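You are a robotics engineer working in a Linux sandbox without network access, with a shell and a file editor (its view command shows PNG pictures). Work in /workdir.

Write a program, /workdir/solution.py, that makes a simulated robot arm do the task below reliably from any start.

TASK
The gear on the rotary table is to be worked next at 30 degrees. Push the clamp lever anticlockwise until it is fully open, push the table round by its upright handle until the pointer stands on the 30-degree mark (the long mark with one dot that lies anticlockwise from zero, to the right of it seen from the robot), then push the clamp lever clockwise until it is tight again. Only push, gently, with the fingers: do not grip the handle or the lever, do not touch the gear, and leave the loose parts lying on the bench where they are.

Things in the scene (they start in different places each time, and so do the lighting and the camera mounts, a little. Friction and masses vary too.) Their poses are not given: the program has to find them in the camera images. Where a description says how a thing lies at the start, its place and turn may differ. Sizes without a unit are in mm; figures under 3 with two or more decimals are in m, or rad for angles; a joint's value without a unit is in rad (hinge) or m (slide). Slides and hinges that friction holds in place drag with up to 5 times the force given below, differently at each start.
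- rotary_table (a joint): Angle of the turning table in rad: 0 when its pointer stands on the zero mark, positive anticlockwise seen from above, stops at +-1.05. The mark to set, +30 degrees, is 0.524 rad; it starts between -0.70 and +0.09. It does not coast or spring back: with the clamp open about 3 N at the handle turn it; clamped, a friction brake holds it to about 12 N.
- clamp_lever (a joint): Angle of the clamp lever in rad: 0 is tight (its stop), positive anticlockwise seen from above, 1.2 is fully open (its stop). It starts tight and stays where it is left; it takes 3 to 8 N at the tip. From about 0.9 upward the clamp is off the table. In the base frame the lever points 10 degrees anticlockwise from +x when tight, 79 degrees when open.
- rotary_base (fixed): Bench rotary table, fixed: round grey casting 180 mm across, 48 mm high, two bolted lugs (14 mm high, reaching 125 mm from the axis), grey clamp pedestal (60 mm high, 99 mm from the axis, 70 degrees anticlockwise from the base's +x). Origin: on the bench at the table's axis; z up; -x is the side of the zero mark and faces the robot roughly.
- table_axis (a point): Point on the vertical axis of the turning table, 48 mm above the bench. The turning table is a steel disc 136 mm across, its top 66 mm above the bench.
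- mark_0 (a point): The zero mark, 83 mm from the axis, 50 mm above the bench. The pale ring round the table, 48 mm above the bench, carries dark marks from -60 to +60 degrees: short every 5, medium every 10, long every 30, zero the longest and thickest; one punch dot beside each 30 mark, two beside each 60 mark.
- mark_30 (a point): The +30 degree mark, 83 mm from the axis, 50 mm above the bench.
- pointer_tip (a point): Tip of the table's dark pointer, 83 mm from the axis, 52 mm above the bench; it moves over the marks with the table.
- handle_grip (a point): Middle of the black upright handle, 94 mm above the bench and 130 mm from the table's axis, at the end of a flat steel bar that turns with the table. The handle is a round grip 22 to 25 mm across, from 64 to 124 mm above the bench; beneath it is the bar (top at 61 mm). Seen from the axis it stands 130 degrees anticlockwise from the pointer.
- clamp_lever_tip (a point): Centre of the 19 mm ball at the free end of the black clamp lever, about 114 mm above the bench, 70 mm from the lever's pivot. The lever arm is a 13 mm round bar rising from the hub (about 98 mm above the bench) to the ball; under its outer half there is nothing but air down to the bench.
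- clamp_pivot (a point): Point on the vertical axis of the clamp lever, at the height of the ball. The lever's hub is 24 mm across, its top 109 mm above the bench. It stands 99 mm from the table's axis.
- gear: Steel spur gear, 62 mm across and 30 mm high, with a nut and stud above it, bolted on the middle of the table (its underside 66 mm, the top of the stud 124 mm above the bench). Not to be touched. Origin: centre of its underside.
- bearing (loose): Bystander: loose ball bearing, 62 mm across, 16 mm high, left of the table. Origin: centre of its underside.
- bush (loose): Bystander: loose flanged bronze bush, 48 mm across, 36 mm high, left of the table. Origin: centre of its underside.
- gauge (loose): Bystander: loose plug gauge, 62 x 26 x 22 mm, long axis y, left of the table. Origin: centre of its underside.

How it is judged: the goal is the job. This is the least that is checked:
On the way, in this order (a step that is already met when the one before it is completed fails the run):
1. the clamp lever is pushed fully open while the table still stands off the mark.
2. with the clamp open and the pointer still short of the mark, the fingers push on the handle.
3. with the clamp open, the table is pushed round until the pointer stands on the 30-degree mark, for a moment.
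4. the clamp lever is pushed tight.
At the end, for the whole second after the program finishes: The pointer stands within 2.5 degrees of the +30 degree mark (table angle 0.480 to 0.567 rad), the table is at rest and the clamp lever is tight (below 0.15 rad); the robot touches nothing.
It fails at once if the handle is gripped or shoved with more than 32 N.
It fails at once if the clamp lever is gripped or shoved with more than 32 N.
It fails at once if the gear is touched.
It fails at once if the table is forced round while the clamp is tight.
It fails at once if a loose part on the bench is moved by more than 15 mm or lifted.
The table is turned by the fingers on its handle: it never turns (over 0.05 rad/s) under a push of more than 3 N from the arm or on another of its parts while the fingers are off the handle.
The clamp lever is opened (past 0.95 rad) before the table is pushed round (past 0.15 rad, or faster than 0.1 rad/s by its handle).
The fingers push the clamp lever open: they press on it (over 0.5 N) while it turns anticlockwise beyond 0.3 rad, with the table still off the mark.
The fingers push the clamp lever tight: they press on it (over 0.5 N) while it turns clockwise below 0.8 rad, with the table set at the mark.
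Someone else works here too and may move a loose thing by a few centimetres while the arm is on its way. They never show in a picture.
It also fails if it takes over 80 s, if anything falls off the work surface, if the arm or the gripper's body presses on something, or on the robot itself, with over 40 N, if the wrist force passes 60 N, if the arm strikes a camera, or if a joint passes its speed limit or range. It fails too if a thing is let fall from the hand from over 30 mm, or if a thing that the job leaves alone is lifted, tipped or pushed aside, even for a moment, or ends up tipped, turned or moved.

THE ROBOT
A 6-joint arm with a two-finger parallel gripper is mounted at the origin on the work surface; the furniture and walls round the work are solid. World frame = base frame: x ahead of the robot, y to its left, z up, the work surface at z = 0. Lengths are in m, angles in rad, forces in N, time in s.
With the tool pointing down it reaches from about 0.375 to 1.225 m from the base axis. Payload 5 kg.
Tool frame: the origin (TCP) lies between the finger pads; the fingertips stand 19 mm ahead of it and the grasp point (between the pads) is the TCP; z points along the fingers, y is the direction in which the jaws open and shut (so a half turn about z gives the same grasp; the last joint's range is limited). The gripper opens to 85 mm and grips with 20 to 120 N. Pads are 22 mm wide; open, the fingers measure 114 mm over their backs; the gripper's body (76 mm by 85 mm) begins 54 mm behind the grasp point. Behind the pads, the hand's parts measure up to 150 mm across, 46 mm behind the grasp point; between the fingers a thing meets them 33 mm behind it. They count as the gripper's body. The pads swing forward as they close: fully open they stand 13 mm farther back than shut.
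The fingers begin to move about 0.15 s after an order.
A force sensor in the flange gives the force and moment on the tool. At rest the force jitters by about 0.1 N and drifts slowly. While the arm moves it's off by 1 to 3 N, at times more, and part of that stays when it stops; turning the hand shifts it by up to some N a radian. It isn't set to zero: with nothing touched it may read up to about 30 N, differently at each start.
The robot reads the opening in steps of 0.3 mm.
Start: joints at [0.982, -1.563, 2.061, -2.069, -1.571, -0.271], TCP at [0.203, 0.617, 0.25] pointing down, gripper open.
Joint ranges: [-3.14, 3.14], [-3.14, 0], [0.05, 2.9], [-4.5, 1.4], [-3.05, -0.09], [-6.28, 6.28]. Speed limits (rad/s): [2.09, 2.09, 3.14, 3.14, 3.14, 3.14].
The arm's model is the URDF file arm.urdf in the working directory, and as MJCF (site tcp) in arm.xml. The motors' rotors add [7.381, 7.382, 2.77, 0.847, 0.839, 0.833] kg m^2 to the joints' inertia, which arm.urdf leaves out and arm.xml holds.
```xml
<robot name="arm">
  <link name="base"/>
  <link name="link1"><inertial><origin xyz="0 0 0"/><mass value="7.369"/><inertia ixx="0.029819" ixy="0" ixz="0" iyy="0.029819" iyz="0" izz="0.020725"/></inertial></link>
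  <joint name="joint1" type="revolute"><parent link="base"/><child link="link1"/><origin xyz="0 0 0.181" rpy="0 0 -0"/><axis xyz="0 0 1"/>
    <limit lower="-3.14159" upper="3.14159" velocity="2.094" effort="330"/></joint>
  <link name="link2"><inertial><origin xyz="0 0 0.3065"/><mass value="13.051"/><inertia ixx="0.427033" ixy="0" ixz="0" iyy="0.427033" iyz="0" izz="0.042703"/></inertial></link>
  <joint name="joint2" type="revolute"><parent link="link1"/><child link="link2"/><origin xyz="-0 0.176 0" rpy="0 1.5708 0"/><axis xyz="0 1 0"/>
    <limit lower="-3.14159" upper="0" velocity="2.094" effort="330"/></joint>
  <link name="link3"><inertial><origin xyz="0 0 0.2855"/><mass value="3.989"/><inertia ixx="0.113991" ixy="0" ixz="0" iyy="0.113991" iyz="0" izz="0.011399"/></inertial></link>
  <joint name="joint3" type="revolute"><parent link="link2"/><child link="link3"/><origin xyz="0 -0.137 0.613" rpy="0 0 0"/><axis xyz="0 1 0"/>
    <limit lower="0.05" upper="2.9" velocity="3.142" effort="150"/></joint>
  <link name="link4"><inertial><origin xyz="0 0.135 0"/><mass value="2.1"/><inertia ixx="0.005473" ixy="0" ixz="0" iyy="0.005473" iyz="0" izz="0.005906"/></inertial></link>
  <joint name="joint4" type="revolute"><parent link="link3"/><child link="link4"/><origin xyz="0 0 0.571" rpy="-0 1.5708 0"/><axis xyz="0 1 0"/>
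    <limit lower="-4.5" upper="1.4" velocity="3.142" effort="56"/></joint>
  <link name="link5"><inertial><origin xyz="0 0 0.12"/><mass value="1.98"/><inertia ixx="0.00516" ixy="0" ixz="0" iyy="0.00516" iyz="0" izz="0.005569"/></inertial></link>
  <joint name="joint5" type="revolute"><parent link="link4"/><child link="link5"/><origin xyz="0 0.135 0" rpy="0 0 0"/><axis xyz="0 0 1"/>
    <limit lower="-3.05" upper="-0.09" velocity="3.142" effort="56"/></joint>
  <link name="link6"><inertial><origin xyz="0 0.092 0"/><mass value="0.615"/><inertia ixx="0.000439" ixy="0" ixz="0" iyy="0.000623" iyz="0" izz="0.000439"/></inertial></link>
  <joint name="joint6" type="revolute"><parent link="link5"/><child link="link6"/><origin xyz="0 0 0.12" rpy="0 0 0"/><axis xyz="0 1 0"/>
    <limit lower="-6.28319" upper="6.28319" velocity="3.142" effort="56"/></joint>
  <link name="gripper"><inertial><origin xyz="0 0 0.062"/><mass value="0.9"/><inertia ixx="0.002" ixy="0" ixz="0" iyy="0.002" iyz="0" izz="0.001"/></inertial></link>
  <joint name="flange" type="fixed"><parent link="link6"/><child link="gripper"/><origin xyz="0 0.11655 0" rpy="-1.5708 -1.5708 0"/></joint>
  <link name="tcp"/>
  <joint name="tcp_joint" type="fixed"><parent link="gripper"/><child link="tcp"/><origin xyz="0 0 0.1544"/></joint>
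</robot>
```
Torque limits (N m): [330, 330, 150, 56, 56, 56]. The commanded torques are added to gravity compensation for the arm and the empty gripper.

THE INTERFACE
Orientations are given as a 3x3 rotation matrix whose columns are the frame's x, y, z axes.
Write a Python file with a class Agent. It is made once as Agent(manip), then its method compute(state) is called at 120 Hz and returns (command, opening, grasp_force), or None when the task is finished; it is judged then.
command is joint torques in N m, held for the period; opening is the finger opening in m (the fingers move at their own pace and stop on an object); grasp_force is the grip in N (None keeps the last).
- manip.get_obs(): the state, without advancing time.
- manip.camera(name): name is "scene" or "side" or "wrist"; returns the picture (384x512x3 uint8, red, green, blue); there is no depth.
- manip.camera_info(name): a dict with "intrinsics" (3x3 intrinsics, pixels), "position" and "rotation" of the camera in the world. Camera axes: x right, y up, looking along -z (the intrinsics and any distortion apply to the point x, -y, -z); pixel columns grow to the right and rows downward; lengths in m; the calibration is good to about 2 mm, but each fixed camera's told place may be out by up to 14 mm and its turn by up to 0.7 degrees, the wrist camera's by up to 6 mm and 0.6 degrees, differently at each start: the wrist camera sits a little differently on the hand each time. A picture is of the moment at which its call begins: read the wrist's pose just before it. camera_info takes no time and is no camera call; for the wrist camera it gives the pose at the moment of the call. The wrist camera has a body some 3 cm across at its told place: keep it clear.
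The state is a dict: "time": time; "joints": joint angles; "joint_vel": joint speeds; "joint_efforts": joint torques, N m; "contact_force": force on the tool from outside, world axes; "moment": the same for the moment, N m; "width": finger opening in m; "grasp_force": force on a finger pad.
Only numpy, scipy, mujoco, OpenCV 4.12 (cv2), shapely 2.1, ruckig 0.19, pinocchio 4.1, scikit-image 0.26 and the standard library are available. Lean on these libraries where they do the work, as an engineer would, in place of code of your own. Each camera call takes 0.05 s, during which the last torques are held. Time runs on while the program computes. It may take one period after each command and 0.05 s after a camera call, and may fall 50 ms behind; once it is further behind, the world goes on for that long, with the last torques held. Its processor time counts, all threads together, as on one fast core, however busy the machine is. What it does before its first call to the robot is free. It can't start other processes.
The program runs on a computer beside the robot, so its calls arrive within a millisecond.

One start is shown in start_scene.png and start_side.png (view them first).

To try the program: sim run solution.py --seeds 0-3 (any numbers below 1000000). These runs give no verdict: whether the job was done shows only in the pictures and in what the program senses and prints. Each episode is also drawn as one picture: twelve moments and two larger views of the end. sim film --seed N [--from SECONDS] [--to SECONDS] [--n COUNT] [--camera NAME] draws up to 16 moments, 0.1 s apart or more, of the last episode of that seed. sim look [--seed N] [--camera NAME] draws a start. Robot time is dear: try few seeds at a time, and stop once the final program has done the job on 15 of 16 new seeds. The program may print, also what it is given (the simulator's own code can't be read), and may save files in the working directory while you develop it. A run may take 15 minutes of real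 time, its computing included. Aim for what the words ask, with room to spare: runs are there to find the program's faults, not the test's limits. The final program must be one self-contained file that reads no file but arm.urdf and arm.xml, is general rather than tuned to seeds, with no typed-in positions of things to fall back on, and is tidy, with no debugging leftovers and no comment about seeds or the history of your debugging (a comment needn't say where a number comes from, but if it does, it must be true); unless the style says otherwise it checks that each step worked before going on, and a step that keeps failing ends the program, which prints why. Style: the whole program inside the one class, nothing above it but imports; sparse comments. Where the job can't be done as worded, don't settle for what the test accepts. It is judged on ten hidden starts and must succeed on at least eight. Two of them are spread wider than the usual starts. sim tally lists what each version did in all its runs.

View /workdir/start_scene.png

View /workdir/start_side.png

```bash
cd /workdir; ls -la; cat arm.xml; sim --help; nproc
```

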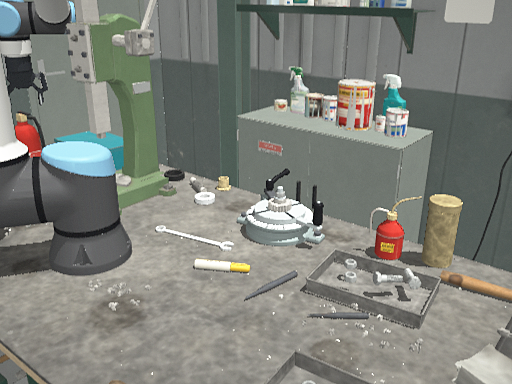

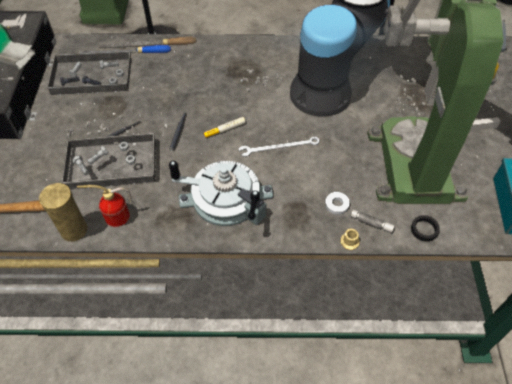

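```text
total 640
drwxr-xr-x  3 agent agent   4096 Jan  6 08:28 .
drwxr-xr-x 23 root  root    4096 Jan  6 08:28 ..
-rw-r--r--  1 agent agent   2861 Jan  1  1970 arm.urdf
-rw-r--r--  1 agent agent   1916 Jan  1  1970 arm.xml
drwxr-xr-x  2 agent agent   4096 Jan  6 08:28 pics
-rw-r--r--  1 agent agent 319438 Jan  1  1970 start_scene.png
-rw-r--r--  1 agent agent 313280 Jan  1  1970 start_side.png
<mujoco model="arm">
  <compiler angle="radian" eulerseq="XYZ"/>
  <worldbody>
    <body name="link1" pos="0 0 0.181" euler="0 0 -0">
      <joint name="joint1" axis="0 0 1" range="-3.14159 3.14159" armature="7.38"/>
      <inertial pos="0 0 0" mass="7.369" fullinertia="0.029819 0.029819 0.020725 0 0 0"/>
      <body name="link2" pos="-0 0.176 0" euler="0 1.5708 0">
        <joint name="joint2" axis="0 1 0" range="-3.14159 0" armature="7.38"/>
        <inertial pos="0 0 0.3065" mass="13.051" fullinertia="0.427033 0.427033 0.042703 0 0 0"/>
        <body name="link3" pos="0 -0.137 0.613" euler="0 0 0">
          <joint name="joint3" axis="0 1 0" range="0.05 2.9" armature="2.77"/>
          <inertial pos="0 0 0.2855" mass="3.989" fullinertia="0.113991 0.113991 0.011399 0 0 0"/>
          <body name="link4" pos="0 0 0.571" euler="-0 1.5708 0">
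            <joint name="joint4" axis="0 1 0" range="-4.5 1.4" armature="0.847"/>
            <inertial pos="0 0.135 0" mass="2.1" fullinertia="0.005473 0.005473 0.005906 0 0 0"/>
            <body name="link5" pos="0 0.135 0" euler="0 0 0">
              <joint name="joint5" axis="0 0 1" range="-3.05 -0.09" armature="0.839"/>
              <inertial pos="0 0 0.12" mass="1.98" fullinertia="0.00516 0.00516 0.005569 0 0 0"/>
              <body name="link6" pos="0 0 0.12" euler="0 0 0">
                <joint name="joint6" axis="0 1 0" range="-6.28319 6.28319" armature="0.833"/>
                <inertial pos="0 0.092 0" mass="0.615" fullinertia="0.000439 0.000623 0.000439 0 0 0"/>
                <body name="gripper" pos="0 0.11655 0" euler="-1.5708 -1.5708 0">
                  <inertial pos="0 0 0.062" mass="0.9" diaginertia="0.002 0.002 0.001"/>
                  <site name="tcp" pos="0 0 0.1544"/>
                </body>
              </body>
            </body>
          </body>
        </body>
      </body>
    </body>
  </worldbody>
</mujoco>usage: sim [-h] {run,look,film,tally} ...

positional arguments:
  {run,look,film,tally}

options:
  -h, --help            show this help message and exit
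4
```

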